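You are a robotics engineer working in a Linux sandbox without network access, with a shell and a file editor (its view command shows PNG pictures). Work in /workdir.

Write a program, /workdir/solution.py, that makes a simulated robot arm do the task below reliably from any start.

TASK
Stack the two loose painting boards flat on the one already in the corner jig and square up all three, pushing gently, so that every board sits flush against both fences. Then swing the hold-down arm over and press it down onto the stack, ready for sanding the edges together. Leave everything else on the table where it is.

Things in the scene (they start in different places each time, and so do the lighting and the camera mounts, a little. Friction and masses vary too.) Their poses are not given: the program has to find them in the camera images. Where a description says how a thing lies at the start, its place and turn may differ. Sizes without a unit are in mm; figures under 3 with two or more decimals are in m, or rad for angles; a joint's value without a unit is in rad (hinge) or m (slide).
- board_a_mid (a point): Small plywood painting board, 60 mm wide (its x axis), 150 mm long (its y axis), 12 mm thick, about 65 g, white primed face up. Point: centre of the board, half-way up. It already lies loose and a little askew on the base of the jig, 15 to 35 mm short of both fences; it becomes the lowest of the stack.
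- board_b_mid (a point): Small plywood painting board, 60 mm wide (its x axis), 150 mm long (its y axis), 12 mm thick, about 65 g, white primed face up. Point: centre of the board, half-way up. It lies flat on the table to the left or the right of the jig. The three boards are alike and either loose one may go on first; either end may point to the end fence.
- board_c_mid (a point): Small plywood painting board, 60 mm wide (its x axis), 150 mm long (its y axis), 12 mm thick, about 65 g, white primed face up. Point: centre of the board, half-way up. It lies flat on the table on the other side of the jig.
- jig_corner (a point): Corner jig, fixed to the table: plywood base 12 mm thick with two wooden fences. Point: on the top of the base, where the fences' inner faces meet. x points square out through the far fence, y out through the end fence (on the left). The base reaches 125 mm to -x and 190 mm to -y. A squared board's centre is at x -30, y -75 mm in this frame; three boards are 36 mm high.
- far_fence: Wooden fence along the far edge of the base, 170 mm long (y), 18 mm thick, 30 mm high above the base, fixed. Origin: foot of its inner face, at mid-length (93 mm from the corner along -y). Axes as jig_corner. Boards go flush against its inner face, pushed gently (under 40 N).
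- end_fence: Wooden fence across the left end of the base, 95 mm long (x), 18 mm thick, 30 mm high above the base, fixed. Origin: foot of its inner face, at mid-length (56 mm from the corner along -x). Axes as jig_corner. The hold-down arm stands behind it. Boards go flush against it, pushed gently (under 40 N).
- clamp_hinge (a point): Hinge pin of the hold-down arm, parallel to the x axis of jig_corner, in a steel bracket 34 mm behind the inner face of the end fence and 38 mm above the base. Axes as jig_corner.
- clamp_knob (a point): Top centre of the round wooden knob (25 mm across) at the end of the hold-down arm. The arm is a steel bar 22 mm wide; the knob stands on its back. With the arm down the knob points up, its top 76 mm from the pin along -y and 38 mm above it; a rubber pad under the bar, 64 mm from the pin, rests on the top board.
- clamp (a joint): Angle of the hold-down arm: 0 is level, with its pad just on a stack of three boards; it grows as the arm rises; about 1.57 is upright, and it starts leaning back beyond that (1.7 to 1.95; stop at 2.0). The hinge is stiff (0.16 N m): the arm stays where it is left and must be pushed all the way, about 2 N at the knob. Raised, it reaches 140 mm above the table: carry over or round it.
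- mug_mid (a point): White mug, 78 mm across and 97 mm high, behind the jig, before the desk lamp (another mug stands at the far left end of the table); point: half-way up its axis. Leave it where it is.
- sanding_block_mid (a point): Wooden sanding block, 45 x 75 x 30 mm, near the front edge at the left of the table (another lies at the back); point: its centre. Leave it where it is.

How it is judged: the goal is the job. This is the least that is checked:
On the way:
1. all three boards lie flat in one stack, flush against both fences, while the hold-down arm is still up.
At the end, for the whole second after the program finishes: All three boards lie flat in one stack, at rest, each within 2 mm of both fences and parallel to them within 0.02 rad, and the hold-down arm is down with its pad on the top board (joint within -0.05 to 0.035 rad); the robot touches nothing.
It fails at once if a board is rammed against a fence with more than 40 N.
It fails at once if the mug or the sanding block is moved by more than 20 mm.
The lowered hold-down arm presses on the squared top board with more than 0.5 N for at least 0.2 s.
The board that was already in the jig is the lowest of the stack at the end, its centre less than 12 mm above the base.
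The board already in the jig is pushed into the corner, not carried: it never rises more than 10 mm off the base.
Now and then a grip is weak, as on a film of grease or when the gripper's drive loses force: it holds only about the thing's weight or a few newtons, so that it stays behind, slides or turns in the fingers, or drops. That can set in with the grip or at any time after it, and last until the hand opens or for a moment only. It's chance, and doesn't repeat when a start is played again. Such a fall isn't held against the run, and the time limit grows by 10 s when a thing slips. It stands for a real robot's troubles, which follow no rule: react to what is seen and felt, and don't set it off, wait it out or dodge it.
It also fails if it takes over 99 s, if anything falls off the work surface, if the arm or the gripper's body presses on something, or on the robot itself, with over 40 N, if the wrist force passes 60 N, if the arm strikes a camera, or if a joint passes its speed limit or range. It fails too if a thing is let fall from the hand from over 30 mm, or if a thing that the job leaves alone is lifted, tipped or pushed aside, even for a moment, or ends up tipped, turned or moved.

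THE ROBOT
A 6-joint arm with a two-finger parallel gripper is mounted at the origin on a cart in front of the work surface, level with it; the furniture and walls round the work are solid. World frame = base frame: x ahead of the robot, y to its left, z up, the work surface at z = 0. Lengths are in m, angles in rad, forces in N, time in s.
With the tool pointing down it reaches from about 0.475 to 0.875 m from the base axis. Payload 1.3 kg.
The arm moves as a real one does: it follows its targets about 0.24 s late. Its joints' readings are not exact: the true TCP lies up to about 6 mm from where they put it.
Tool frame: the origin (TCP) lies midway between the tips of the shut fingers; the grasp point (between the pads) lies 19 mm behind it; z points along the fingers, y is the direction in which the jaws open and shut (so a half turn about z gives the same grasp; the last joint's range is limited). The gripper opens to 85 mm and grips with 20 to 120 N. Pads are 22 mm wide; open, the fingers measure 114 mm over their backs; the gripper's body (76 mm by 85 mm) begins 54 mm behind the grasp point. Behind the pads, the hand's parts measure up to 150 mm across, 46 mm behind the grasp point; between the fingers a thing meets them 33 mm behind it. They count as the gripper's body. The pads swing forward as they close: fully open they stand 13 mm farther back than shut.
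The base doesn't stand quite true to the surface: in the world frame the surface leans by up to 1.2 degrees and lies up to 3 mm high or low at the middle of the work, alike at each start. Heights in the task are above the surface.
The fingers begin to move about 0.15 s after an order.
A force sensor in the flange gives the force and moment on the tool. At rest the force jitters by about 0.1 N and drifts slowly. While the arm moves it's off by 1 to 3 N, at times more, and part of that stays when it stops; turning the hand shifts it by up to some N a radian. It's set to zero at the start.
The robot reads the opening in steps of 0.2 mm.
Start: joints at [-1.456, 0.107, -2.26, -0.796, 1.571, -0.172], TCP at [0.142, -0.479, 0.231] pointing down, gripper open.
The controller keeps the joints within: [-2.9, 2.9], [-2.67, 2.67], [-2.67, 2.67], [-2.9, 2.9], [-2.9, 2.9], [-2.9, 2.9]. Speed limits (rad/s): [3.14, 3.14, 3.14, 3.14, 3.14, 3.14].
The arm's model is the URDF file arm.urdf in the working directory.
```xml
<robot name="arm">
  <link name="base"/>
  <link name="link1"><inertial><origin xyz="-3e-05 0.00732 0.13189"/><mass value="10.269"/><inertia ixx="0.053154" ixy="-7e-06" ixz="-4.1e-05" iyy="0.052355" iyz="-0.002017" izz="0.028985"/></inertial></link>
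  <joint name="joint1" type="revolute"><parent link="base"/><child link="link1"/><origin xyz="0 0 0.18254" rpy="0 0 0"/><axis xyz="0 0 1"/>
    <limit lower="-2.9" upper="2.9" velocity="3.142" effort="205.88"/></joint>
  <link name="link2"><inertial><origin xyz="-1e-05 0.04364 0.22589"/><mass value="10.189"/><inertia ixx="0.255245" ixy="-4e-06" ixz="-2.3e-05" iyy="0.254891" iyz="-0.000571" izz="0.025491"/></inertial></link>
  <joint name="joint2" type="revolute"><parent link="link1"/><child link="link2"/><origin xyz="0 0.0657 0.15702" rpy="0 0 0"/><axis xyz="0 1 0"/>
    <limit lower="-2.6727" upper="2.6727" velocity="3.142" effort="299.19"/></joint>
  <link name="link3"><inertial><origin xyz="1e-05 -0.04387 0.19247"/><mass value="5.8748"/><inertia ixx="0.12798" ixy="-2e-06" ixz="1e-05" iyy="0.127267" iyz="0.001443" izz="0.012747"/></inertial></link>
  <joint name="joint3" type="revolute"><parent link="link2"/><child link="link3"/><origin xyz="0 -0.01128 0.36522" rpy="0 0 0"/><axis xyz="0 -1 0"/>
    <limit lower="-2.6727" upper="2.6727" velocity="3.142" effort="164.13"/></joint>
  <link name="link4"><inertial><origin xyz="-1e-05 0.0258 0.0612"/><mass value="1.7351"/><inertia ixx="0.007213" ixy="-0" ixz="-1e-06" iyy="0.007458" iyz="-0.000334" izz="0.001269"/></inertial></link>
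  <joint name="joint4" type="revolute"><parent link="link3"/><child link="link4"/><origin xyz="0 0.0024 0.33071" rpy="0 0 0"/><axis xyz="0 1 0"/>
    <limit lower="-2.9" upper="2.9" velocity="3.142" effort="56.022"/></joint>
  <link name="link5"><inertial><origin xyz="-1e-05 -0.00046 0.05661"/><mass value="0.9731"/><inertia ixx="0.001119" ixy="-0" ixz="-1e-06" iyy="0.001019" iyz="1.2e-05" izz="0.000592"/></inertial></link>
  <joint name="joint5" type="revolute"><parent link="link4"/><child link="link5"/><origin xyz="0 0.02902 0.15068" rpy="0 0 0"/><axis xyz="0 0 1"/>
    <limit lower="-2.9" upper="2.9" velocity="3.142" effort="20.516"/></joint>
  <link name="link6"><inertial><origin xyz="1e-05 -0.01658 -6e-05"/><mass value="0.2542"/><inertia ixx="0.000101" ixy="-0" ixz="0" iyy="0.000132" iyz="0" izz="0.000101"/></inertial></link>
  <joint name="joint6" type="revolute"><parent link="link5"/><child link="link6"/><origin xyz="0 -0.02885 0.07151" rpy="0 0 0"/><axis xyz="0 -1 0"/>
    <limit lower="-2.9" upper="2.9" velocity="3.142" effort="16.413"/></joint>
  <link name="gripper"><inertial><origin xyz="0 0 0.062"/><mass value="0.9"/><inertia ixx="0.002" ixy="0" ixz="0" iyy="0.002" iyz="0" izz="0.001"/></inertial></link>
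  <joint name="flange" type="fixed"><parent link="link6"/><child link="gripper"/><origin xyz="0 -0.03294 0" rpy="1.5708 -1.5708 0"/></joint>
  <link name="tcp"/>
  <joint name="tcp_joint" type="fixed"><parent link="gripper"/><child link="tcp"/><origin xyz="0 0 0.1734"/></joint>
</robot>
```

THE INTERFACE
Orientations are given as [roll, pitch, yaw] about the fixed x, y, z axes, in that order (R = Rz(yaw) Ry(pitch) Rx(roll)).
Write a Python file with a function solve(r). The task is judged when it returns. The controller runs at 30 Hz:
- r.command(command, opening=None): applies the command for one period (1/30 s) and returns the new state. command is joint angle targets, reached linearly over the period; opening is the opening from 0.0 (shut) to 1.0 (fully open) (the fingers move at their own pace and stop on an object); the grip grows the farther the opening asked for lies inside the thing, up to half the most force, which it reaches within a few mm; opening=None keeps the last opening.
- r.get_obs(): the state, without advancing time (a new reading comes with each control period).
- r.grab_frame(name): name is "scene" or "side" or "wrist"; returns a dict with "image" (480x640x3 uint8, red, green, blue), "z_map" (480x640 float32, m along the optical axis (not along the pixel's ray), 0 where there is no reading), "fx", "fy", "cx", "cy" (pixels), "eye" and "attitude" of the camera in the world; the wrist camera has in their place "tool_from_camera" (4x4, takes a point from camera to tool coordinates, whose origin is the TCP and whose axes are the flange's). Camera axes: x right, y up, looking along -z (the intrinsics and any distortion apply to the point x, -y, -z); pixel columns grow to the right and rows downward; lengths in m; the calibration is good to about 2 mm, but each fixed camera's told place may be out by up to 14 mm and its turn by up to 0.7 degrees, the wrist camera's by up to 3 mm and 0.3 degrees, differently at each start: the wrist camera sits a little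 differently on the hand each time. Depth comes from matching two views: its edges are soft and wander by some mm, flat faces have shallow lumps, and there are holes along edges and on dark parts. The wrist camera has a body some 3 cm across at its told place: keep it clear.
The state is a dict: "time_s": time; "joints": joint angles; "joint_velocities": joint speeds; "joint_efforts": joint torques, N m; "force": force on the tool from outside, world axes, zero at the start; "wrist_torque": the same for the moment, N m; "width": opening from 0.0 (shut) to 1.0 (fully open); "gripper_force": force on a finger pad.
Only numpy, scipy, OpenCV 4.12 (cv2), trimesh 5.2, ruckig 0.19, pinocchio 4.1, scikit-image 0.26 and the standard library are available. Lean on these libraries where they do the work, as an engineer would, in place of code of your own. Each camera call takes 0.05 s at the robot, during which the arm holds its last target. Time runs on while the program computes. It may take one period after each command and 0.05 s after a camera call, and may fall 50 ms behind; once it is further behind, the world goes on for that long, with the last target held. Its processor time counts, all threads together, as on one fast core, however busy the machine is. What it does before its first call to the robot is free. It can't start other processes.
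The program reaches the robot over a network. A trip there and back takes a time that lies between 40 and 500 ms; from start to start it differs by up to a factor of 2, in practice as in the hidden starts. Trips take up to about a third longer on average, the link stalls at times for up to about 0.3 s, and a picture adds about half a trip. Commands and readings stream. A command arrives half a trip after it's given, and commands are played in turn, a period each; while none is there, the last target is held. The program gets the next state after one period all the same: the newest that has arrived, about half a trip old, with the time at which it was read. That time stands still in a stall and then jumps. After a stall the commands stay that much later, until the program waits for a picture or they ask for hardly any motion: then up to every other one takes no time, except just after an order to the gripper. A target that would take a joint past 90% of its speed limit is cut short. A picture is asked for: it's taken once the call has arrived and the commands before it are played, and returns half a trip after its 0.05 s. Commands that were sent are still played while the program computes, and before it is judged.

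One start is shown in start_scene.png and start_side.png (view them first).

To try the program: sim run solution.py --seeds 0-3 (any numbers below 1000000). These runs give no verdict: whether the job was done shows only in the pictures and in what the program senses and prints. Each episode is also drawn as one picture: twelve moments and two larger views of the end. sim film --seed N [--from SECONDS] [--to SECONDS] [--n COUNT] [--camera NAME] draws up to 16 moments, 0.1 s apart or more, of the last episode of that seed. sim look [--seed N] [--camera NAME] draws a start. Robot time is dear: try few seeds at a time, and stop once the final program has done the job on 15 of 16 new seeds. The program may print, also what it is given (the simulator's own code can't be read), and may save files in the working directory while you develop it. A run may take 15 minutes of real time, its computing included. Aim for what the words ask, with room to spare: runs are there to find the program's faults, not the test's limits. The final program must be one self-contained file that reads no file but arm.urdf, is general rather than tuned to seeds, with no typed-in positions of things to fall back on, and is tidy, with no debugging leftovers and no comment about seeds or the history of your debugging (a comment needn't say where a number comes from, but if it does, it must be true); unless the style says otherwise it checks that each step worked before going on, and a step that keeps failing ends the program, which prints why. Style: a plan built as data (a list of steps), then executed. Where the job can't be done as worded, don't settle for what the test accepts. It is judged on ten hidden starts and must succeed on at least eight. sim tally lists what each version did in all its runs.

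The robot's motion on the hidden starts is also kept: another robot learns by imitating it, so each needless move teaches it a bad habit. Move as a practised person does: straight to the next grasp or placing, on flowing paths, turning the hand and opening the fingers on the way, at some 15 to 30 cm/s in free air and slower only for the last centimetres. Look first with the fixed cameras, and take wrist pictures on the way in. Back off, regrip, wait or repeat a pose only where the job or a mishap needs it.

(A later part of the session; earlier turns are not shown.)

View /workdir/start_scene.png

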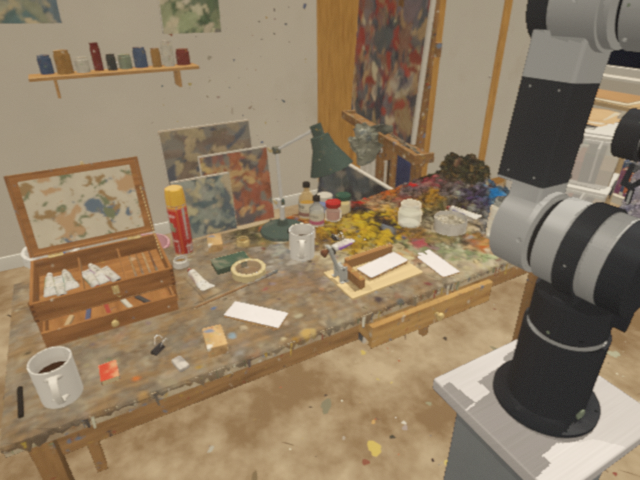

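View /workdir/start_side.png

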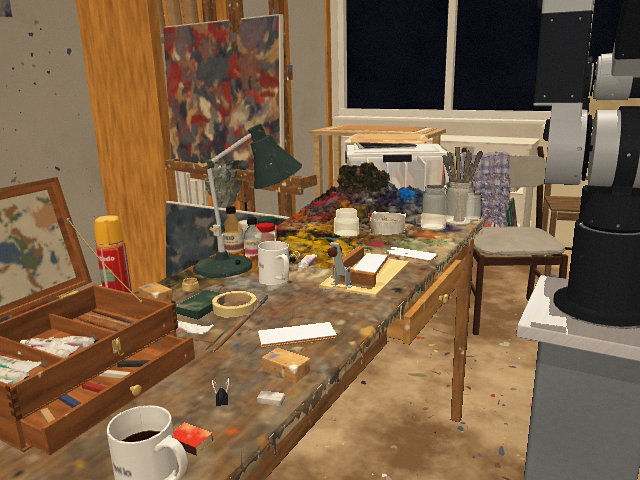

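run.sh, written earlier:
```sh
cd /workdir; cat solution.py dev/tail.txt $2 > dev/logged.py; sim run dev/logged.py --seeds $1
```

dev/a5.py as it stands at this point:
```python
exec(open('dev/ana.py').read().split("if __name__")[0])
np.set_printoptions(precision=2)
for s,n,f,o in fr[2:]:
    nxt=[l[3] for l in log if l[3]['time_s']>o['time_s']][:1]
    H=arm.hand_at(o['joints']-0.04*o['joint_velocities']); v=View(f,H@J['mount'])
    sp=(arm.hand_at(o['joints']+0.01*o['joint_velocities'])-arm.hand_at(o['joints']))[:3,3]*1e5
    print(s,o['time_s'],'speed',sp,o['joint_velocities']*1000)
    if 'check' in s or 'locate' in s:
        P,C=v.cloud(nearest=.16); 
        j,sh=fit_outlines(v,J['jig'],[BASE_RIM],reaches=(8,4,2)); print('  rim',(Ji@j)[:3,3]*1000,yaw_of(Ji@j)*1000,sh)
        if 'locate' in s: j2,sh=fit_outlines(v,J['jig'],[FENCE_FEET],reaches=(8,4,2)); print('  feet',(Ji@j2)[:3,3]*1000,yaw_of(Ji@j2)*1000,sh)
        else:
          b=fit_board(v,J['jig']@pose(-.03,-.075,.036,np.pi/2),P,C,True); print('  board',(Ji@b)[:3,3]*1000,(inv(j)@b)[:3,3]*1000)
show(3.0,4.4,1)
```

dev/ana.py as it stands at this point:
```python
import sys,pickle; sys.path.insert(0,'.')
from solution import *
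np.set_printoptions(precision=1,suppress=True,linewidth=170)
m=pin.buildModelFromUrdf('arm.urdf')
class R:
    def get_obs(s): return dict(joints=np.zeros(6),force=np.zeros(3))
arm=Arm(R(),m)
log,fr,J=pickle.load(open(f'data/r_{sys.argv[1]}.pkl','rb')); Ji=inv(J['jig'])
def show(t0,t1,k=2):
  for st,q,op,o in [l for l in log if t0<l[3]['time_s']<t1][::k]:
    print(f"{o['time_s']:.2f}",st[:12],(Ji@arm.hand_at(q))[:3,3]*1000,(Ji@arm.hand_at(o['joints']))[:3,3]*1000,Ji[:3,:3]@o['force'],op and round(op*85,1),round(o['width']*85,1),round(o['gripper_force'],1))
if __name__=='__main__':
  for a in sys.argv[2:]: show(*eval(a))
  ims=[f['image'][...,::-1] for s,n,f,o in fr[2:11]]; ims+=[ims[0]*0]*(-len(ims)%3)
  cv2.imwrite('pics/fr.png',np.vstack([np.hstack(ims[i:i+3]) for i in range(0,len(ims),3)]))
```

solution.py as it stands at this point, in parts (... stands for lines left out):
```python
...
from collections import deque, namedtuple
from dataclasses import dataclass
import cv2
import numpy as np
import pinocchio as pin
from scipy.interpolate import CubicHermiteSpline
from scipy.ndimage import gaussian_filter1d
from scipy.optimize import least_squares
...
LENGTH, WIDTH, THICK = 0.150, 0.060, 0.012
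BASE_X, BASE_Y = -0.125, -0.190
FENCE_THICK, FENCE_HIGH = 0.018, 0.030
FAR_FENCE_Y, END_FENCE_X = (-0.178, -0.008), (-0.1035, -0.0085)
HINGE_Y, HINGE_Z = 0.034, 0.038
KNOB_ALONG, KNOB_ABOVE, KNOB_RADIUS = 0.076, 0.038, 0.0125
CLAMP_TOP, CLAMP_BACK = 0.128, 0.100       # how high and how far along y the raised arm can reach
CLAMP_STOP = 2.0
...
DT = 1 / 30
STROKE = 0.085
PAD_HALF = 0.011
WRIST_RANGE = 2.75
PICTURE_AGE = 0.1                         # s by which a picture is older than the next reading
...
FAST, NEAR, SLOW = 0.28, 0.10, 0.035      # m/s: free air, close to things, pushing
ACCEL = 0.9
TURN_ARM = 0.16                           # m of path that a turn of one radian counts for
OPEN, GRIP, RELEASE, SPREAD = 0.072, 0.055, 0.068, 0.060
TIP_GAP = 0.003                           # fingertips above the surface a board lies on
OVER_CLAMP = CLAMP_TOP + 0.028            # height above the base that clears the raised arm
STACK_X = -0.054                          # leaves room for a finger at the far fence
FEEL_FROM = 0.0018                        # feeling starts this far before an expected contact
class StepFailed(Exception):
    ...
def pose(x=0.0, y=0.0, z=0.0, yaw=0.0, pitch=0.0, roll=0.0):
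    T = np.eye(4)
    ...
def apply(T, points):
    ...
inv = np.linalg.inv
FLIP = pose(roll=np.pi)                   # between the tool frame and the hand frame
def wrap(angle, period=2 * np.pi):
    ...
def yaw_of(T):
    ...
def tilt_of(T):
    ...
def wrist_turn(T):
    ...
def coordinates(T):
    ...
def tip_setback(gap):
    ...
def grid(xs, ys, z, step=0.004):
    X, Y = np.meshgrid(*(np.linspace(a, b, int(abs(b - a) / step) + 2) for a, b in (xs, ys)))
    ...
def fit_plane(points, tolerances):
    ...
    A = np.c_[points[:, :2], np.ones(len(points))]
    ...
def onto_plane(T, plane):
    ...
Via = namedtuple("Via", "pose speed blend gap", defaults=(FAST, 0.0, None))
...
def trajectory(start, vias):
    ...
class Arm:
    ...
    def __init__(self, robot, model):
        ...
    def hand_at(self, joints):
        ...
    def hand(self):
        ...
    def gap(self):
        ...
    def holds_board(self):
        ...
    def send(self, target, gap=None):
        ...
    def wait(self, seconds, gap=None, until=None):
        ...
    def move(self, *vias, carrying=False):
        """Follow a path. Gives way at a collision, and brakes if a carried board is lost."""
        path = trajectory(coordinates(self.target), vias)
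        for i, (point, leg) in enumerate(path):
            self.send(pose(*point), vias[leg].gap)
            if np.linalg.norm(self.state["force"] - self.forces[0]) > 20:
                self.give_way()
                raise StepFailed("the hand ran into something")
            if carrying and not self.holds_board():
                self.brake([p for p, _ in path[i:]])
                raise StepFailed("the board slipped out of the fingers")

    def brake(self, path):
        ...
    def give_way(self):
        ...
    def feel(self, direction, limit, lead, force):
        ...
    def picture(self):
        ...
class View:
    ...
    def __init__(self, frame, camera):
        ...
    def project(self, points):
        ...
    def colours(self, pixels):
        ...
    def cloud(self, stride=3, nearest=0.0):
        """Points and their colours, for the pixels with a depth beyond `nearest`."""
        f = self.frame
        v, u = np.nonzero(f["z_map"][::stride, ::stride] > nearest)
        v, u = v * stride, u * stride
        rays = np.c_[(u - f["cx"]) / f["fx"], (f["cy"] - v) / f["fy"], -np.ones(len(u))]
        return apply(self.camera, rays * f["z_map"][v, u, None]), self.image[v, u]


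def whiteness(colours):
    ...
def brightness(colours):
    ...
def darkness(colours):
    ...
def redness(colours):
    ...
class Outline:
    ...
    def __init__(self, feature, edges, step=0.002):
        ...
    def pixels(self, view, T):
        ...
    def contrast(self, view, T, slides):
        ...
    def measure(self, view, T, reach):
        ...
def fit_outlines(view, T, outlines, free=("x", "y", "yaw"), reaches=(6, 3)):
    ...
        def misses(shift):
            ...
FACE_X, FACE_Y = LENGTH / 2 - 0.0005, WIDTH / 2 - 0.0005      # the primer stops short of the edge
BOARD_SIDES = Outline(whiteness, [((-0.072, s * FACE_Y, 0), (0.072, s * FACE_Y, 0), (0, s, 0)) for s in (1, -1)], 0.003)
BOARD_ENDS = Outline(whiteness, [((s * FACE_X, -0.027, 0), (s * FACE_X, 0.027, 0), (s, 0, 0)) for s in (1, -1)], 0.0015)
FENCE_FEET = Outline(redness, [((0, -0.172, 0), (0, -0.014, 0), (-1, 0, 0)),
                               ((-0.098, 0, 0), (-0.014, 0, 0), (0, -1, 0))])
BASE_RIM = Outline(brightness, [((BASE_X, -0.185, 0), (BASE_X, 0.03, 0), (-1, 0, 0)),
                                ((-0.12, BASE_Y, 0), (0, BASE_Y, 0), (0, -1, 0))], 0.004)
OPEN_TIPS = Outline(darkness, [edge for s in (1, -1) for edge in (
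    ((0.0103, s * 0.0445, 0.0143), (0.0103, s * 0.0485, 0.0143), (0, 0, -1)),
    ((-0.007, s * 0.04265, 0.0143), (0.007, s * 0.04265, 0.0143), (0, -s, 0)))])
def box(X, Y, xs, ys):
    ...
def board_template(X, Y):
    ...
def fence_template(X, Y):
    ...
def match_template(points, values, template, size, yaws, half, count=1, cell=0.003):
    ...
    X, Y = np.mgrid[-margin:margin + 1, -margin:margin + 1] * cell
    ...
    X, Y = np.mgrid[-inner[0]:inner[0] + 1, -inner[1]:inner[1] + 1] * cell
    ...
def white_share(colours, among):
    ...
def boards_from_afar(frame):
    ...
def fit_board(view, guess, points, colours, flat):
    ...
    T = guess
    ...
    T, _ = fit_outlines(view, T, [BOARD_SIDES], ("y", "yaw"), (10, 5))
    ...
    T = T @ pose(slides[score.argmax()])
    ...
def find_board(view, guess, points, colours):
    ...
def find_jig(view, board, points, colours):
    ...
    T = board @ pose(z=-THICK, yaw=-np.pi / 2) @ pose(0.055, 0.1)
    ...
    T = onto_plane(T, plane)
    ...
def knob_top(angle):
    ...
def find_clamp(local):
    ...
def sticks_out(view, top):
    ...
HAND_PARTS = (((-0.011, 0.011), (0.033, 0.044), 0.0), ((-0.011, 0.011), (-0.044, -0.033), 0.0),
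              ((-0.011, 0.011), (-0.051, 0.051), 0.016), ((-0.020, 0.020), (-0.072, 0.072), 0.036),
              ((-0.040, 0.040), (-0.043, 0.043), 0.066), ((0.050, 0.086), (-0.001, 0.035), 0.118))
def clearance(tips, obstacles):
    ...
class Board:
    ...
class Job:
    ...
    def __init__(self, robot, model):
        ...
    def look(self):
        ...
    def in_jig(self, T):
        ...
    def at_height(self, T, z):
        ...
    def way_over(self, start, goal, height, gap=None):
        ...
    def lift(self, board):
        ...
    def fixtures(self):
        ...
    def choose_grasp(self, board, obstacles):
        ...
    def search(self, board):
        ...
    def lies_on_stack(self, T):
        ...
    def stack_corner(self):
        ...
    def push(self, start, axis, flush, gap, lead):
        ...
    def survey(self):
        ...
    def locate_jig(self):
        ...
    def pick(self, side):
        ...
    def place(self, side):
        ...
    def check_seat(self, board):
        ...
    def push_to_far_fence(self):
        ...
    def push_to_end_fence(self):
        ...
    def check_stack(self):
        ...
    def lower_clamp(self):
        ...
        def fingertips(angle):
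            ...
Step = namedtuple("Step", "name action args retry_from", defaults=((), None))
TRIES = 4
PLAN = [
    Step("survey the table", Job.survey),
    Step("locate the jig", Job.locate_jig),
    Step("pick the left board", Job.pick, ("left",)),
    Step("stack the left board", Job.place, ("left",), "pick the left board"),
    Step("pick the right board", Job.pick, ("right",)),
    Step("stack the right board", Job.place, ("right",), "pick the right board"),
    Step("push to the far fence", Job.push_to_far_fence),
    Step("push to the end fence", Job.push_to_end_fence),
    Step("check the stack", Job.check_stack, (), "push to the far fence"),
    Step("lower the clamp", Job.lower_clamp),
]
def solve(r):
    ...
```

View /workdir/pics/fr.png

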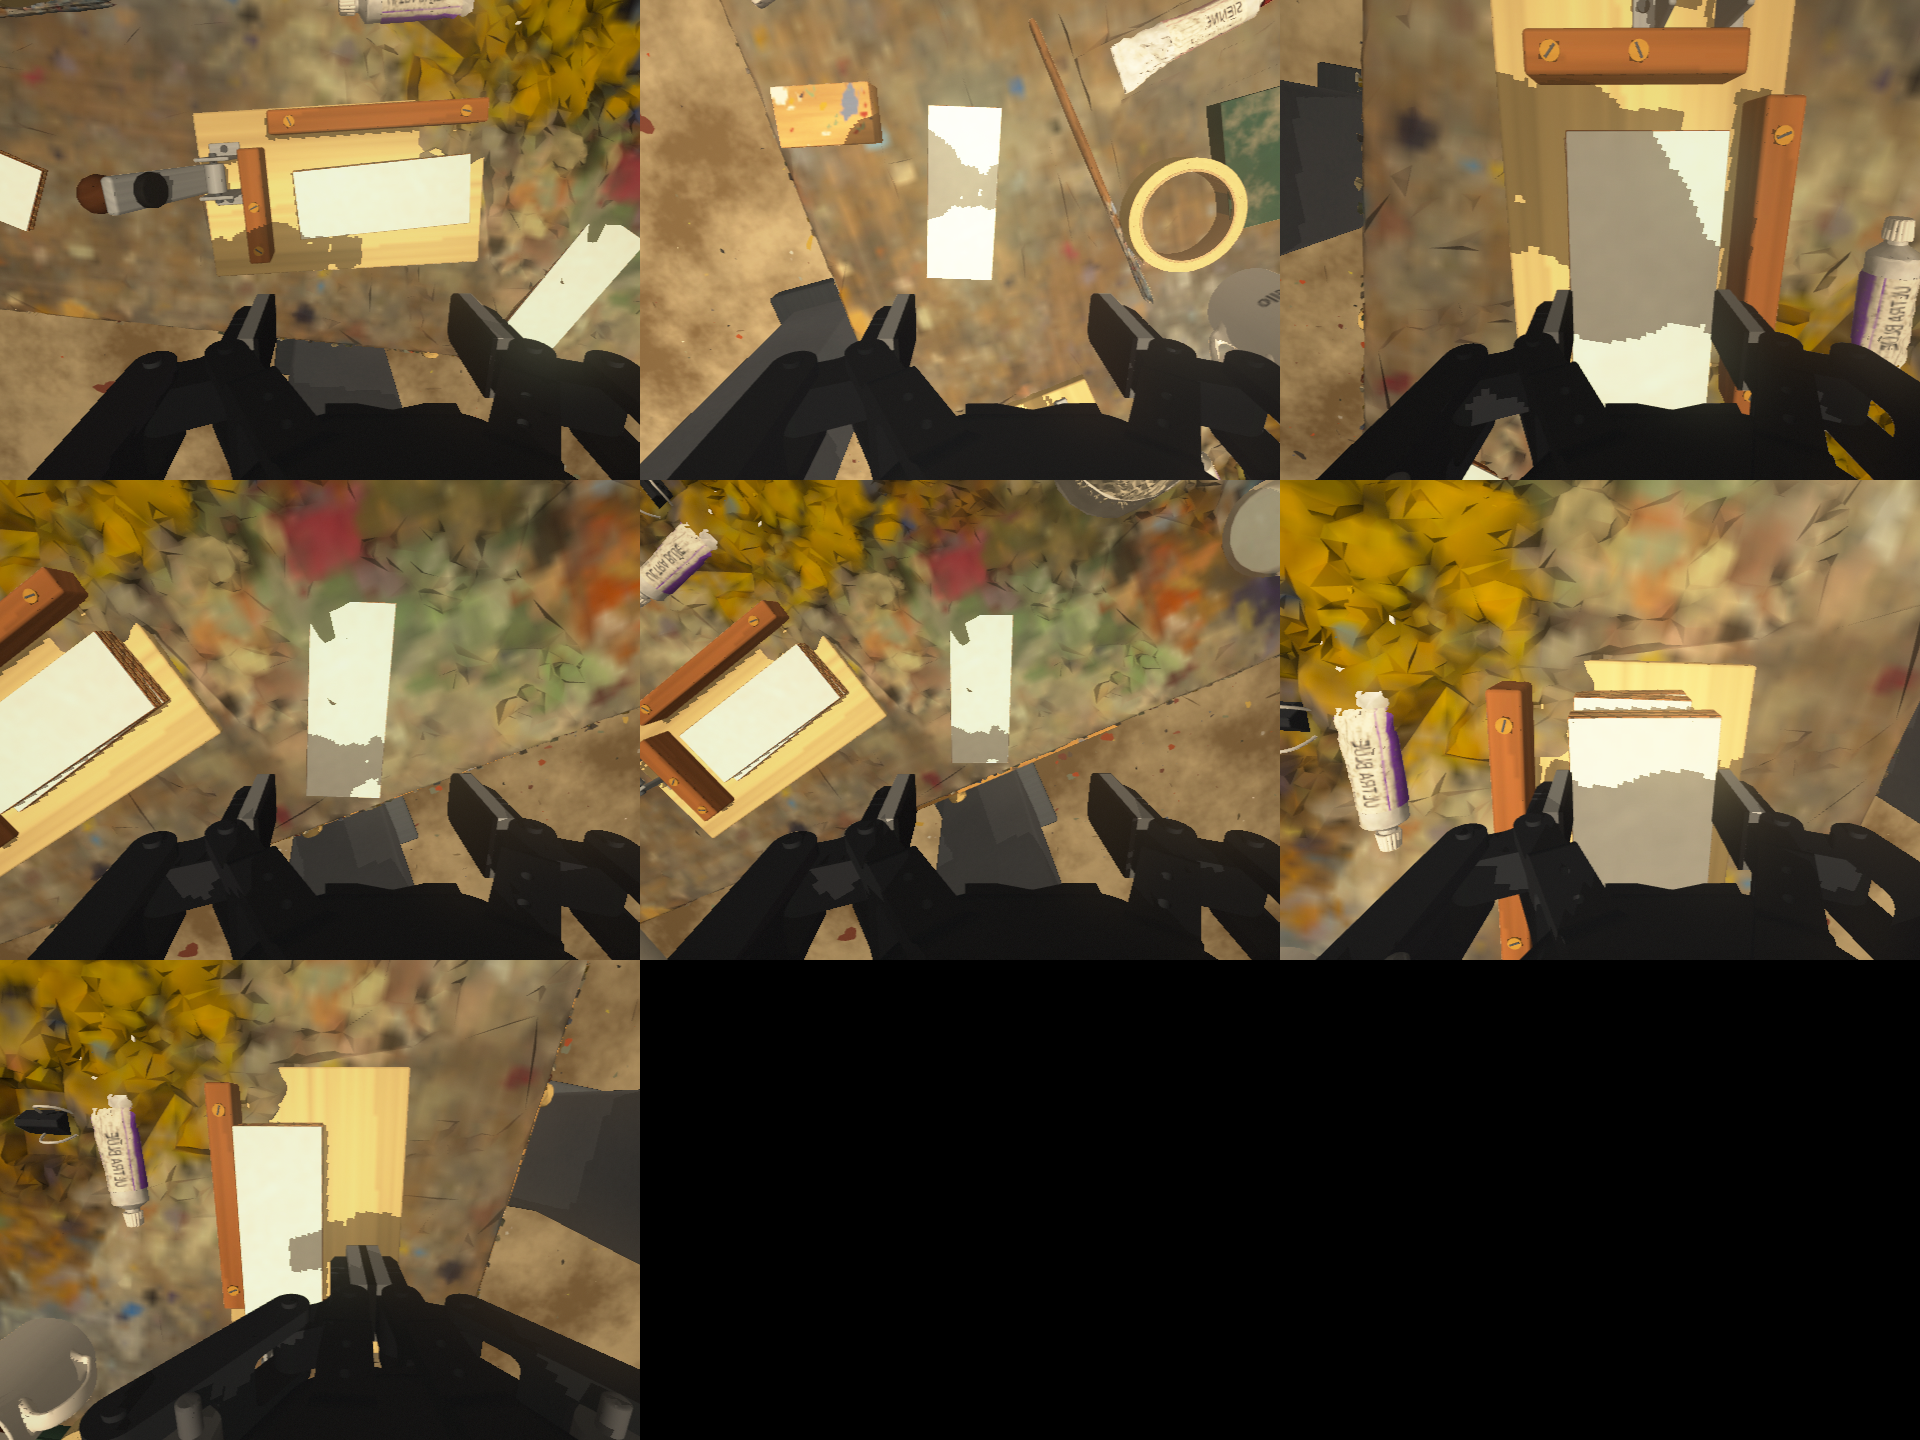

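```bash
cd /workdir; python - <<'E'
exec(open('dev/ed.py').read())
rep("""            if np.linalg.norm(self.state["force"] - self.forces[0]) > 20:
""","""            forces = np.array(self.forces)
            if np.linalg.norm(np.median(forces[-3:], axis=0) - np.median(forces[:7], axis=0)) > 20:
""")
rep('''        """Points and their colours, for the pixels with a depth beyond `nearest`."""
        f = self.frame
        v, u = np.nonzero(f["z_map"][::stride, ::stride] > nearest)
''','''        """Points and their colours, leaving out what is nearer than `nearest` and its blurred rim."""
        f = self.frame
        depth = f["z_map"][::stride, ::stride]
        near = cv2.dilate(((depth > 0) & (depth < nearest)).astype(np.uint8), np.ones((7, 7)))
        v, u = np.nonzero((depth > 0) & (near == 0))
''')
save()
E
sh dev/run.sh 2-5
cat > dev/a6.py <<'E'
import glob,sys
for fn in sorted(glob.glob('data/r_*')):
  sys.argv=['',fn[7:-4]]; exec(open('dev/ana.py').read().split("if __name__")[0]); np.set_printoptions(precision=2)
  s,n,f,o=fr[2]; v=View(f,arm.hand_at(o['joints']-0.12*o['joint_velocities'])@J['mount']); P,C=v.cloud(nearest=.16)
  b=find_board(v,J['jig']@pose(-.055,-.1,.012,np.pi/2),P,C)
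  j,sh=fit_outlines(v,J['jig'],[BASE_RIM,FENCE_FEET],('x','y','z','yaw'),reaches=(4,2,2))
  b2,sh2=fit_outlines(v,b,[BOARD_SIDES,BOARD_ENDS],('x','y','z','yaw'),reaches=(4,2))
  print(fn,'jig edge',(Ji@j)[:3,3]*1000,round(sh,2),'board',(inv(b)@b2)[2,3].round(5)*1000,'mount',(J['mount']-FLIP@f['tool_from_camera'])[:3,3]*1000)
E
python dev/a6.py
```

```text
seed 2: ran (6.45 s, 0.05 s of it while the program computed)
  peaks (forces smoothed over 0.04 s; joint_speed as a share of its limit): {'wrist_N': 0.9, 'joint_speed': 0.18}
  printed:
        0.0 survey the table: 
        0.0 locate the jig: 
    Could not locate the jig: the board's outline is not clear. Trying again.
        4.2 locate the jig: 
    Could not locate the jig: the board's outline is not clear. Trying again.
        4.5 locate the jig: 
    Could not locate the jig: the board's outline is not clear. Trying again.
        4.7 locate the jig: 
    Stopped: could not locate the jig in 4 tries: the board's outline is not clear.
    tag 771_946
seed 3: ran (38.22 s)
  peaks (forces smoothed over 0.04 s; joint_speed as a share of its limit): {'wrist_N': 16.54, 'joint_speed': 0.53}
  printed:
        0.0 survey the table: 
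        0.0 locate the jig: jig [0.5488 0.1084 0.0118] 0.037 n [ 0.0025 -0.0129] A [-0.0607 -0.0991] -0.005 clamp -0.0300
        3.7 pick the left board: [0.5637 0.3094 0.0128] 1.06 tilt 0.000 inhand [ 0.     -0.      0.0142] room 0.0617
        feel err mm -0.9 dt 1.06 F [-1.5 -0.3  3.3] grip 64.5 57.7
        7.4 stack the left board: inhand [ 0.     -0.      0.0126]
       12.1 pick the right board: [ 0.4939 -0.2129  0.0081] 1.42 tilt 0.000 inhand [-0.      0.      0.0142] room 0.0506
        feel err mm -0.94 dt 0.93 F [-2.   0.9  3. ] grip 64.4 57.7
       15.9 stack the right board: inhand [-0.      0.      0.0128]
        feel err mm -0.12 dt 1.03 F [-5.5  0.1  3.7] grip 3.4 60.0
       19.7 push to the far fence: 
        feel err mm -0.85 dt 0.96 F [ 0.8 -5.3 -1.8] grip 3.2 0.0
       24.1 push to the end fence: 
       28.6 check the stack: top gaps [-1.085  -1.6368  0.7065] yaw -0.0090
        feel err mm 1.35 dt 1.48 F [-2.9 -2.8  6.5] grip 3.4 0.0
       30.1 lower the clamp: 
    Done: the stack is square and clamped.
    tag 650_080
seed 4: ran (39.58 s, 0.05 s of it while the program computed)
  peaks (forces smoothed over 0.04 s; joint_speed as a share of its limit): {'wrist_N': 19.61, 'joint_speed': 0.56}
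  printed:
        0.0 survey the table: 
        0.0 locate the jig: 
    Could not locate the jig: the jig's fences are not clear. Trying again.
        3.9 locate the jig: jig [0.6045 0.1345 0.0115] -0.172 n [ 0.005  -0.0136] A [-0.0516 -0.0998] 0.009 clamp -0.0315
        4.9 pick the left board: [0.5566 0.3107 0.0126] 2.56 tilt 0.000 inhand [-0.      0.      0.0142] room 0.0167
        feel err mm -1.21 dt 0.97 F [-1.5  0.2  3.1] grip 64.4 57.7
        8.5 stack the left board: inhand [-0.      0.      0.0129]
       13.2 pick the right board: [ 0.4949 -0.1054  0.0094] 3.06 tilt 0.000 inhand [0.     0.     0.0142] room 0.0190
        feel err mm -1.61 dt 0.83 F [-1.3  0.6  2.9] grip 64.5 57.7
       17.1 stack the right board: inhand [0.     0.     0.0131]
        feel err mm -0.25 dt 1.03 F [-5.9  0.1  4.6] grip 3.9 60.0
       20.9 push to the far fence: 
        feel err mm -0.49 dt 1.07 F [-0.3 -5.5 -1.5] grip 3.7 0.0
       25.1 push to the end fence: 
       29.7 check the stack: top gaps [-1.0057 -0.9027  0.5994] yaw -0.0071
        feel err mm 1.13 dt 1.61 F [-2.9 -2.6  5.4] grip 3.5 -0.0
       31.3 lower the clamp: 
    Done: the stack is square and clamped.
    tag 594_163
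seed 5: ran (39.18 s, 0.05 s of it while the program computed)
  peaks (forces smoothed over 0.04 s; joint_speed as a share of its limit): {'wrist_N': 16.44, 'joint_speed': 0.54}
  printed:
        0.0 survey the table: 
        0.0 locate the jig: jig [0.5812 0.1273 0.0093] -0.084 n [ 0.0042 -0.0107] A [-0.0618 -0.1007] -0.029 clamp -0.0301
        4.2 pick the left board: [0.4781 0.3682 0.0111] 1.22 tilt 0.000 inhand [0.     0.     0.0142] room inf
        feel err mm -2.01 dt 0.73 F [-2.6 -0.4  3.6] grip 65.2 57.9
        8.3 stack the left board: inhand [0.     0.     0.0138]
       12.9 pick the right board: [ 0.5098 -0.1796  0.0065] 1.82 tilt 0.000 inhand [0.     0.     0.0142] room 0.0613
        feel err mm -2.08 dt 0.63 F [-1.1 -0.   3.9] grip 64.4 57.9
       16.7 stack the right board: inhand [0.     0.     0.0134]
        feel err mm -1.5 dt 0.82 F [-5.4 -0.7  4.3] grip 3.9 60.0
       20.2 push to the far fence: 
        feel err mm -0.62 dt 1.88 F [ 2.2 -5.4 -4.1] grip 5.7 0.0
       24.5 push to the end fence: 
       29.9 check the stack: top gaps [ 0.2016 -0.6115  0.9639] yaw -0.0037
        feel err mm -1.01 dt 0.97 F [-3.  -0.6  5.3] grip 2.8 0.0
       31.5 lower the clamp: 
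    Done: the stack is square and clamped.
    tag 592_212
seed 2 drawn, picture: /workdir/pics/film_15_2.png
seed 3 drawn, picture: /workdir/pics/film_15_3.png
seed 4 drawn, picture: /workdir/pics/film_15_4.png
seed 5 drawn, picture: /workdir/pics/film_15_5.png
4 run
data/r_502_092.pkl jig edge [ 0.05  0.27 -2.02] 0.87 board -1.84 mount [ 1.91 -1.54  0.29]
data/r_592_212.pkl jig edge [ 0.11 -0.08  0.87] 0.99 board 1.21 mount [-1.45  1.24  1.96]
data/r_594_163.pkl jig edge [-1.17 -1.24 -5.04] 0.75 board -1.11 mount [0.23 0.51 3.22]
data/r_650_080.pkl jig edge [ 0.02  0.38 -2.08] 0.91 board -0.95 mount [ 0.51  0.58 -0.45]
data/r_699_885.pkl jig edge [ 0.03  0.12 -0.56] 0.87 board -0.12999999999999998 mount [2.24 1.4  0.09]
Traceback (most recent call last):
ValueError: not enough values to unpack (expected 2, got 0)

During handling of the above exception, another exception occurred:

Traceback (most recent call last):
  File "/workdir/dev/a6.py", line 3, in <module>
    sys.argv=['',fn[7:-4]]; exec(open('dev/ana.py').read().split("if __name__")[0]); np.set_printoptions(precision=2)
                            ~~~~^^^^^^^^^^^^^^^^^^^^^^^^^^^^^^^^^^^^^^^^^^^^^^^^^^^
  File "<string>", line 8, in <module>
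numpy.linalg.LinAlgError: 0-dimensional array given. Array must be at least two-dimensional
```

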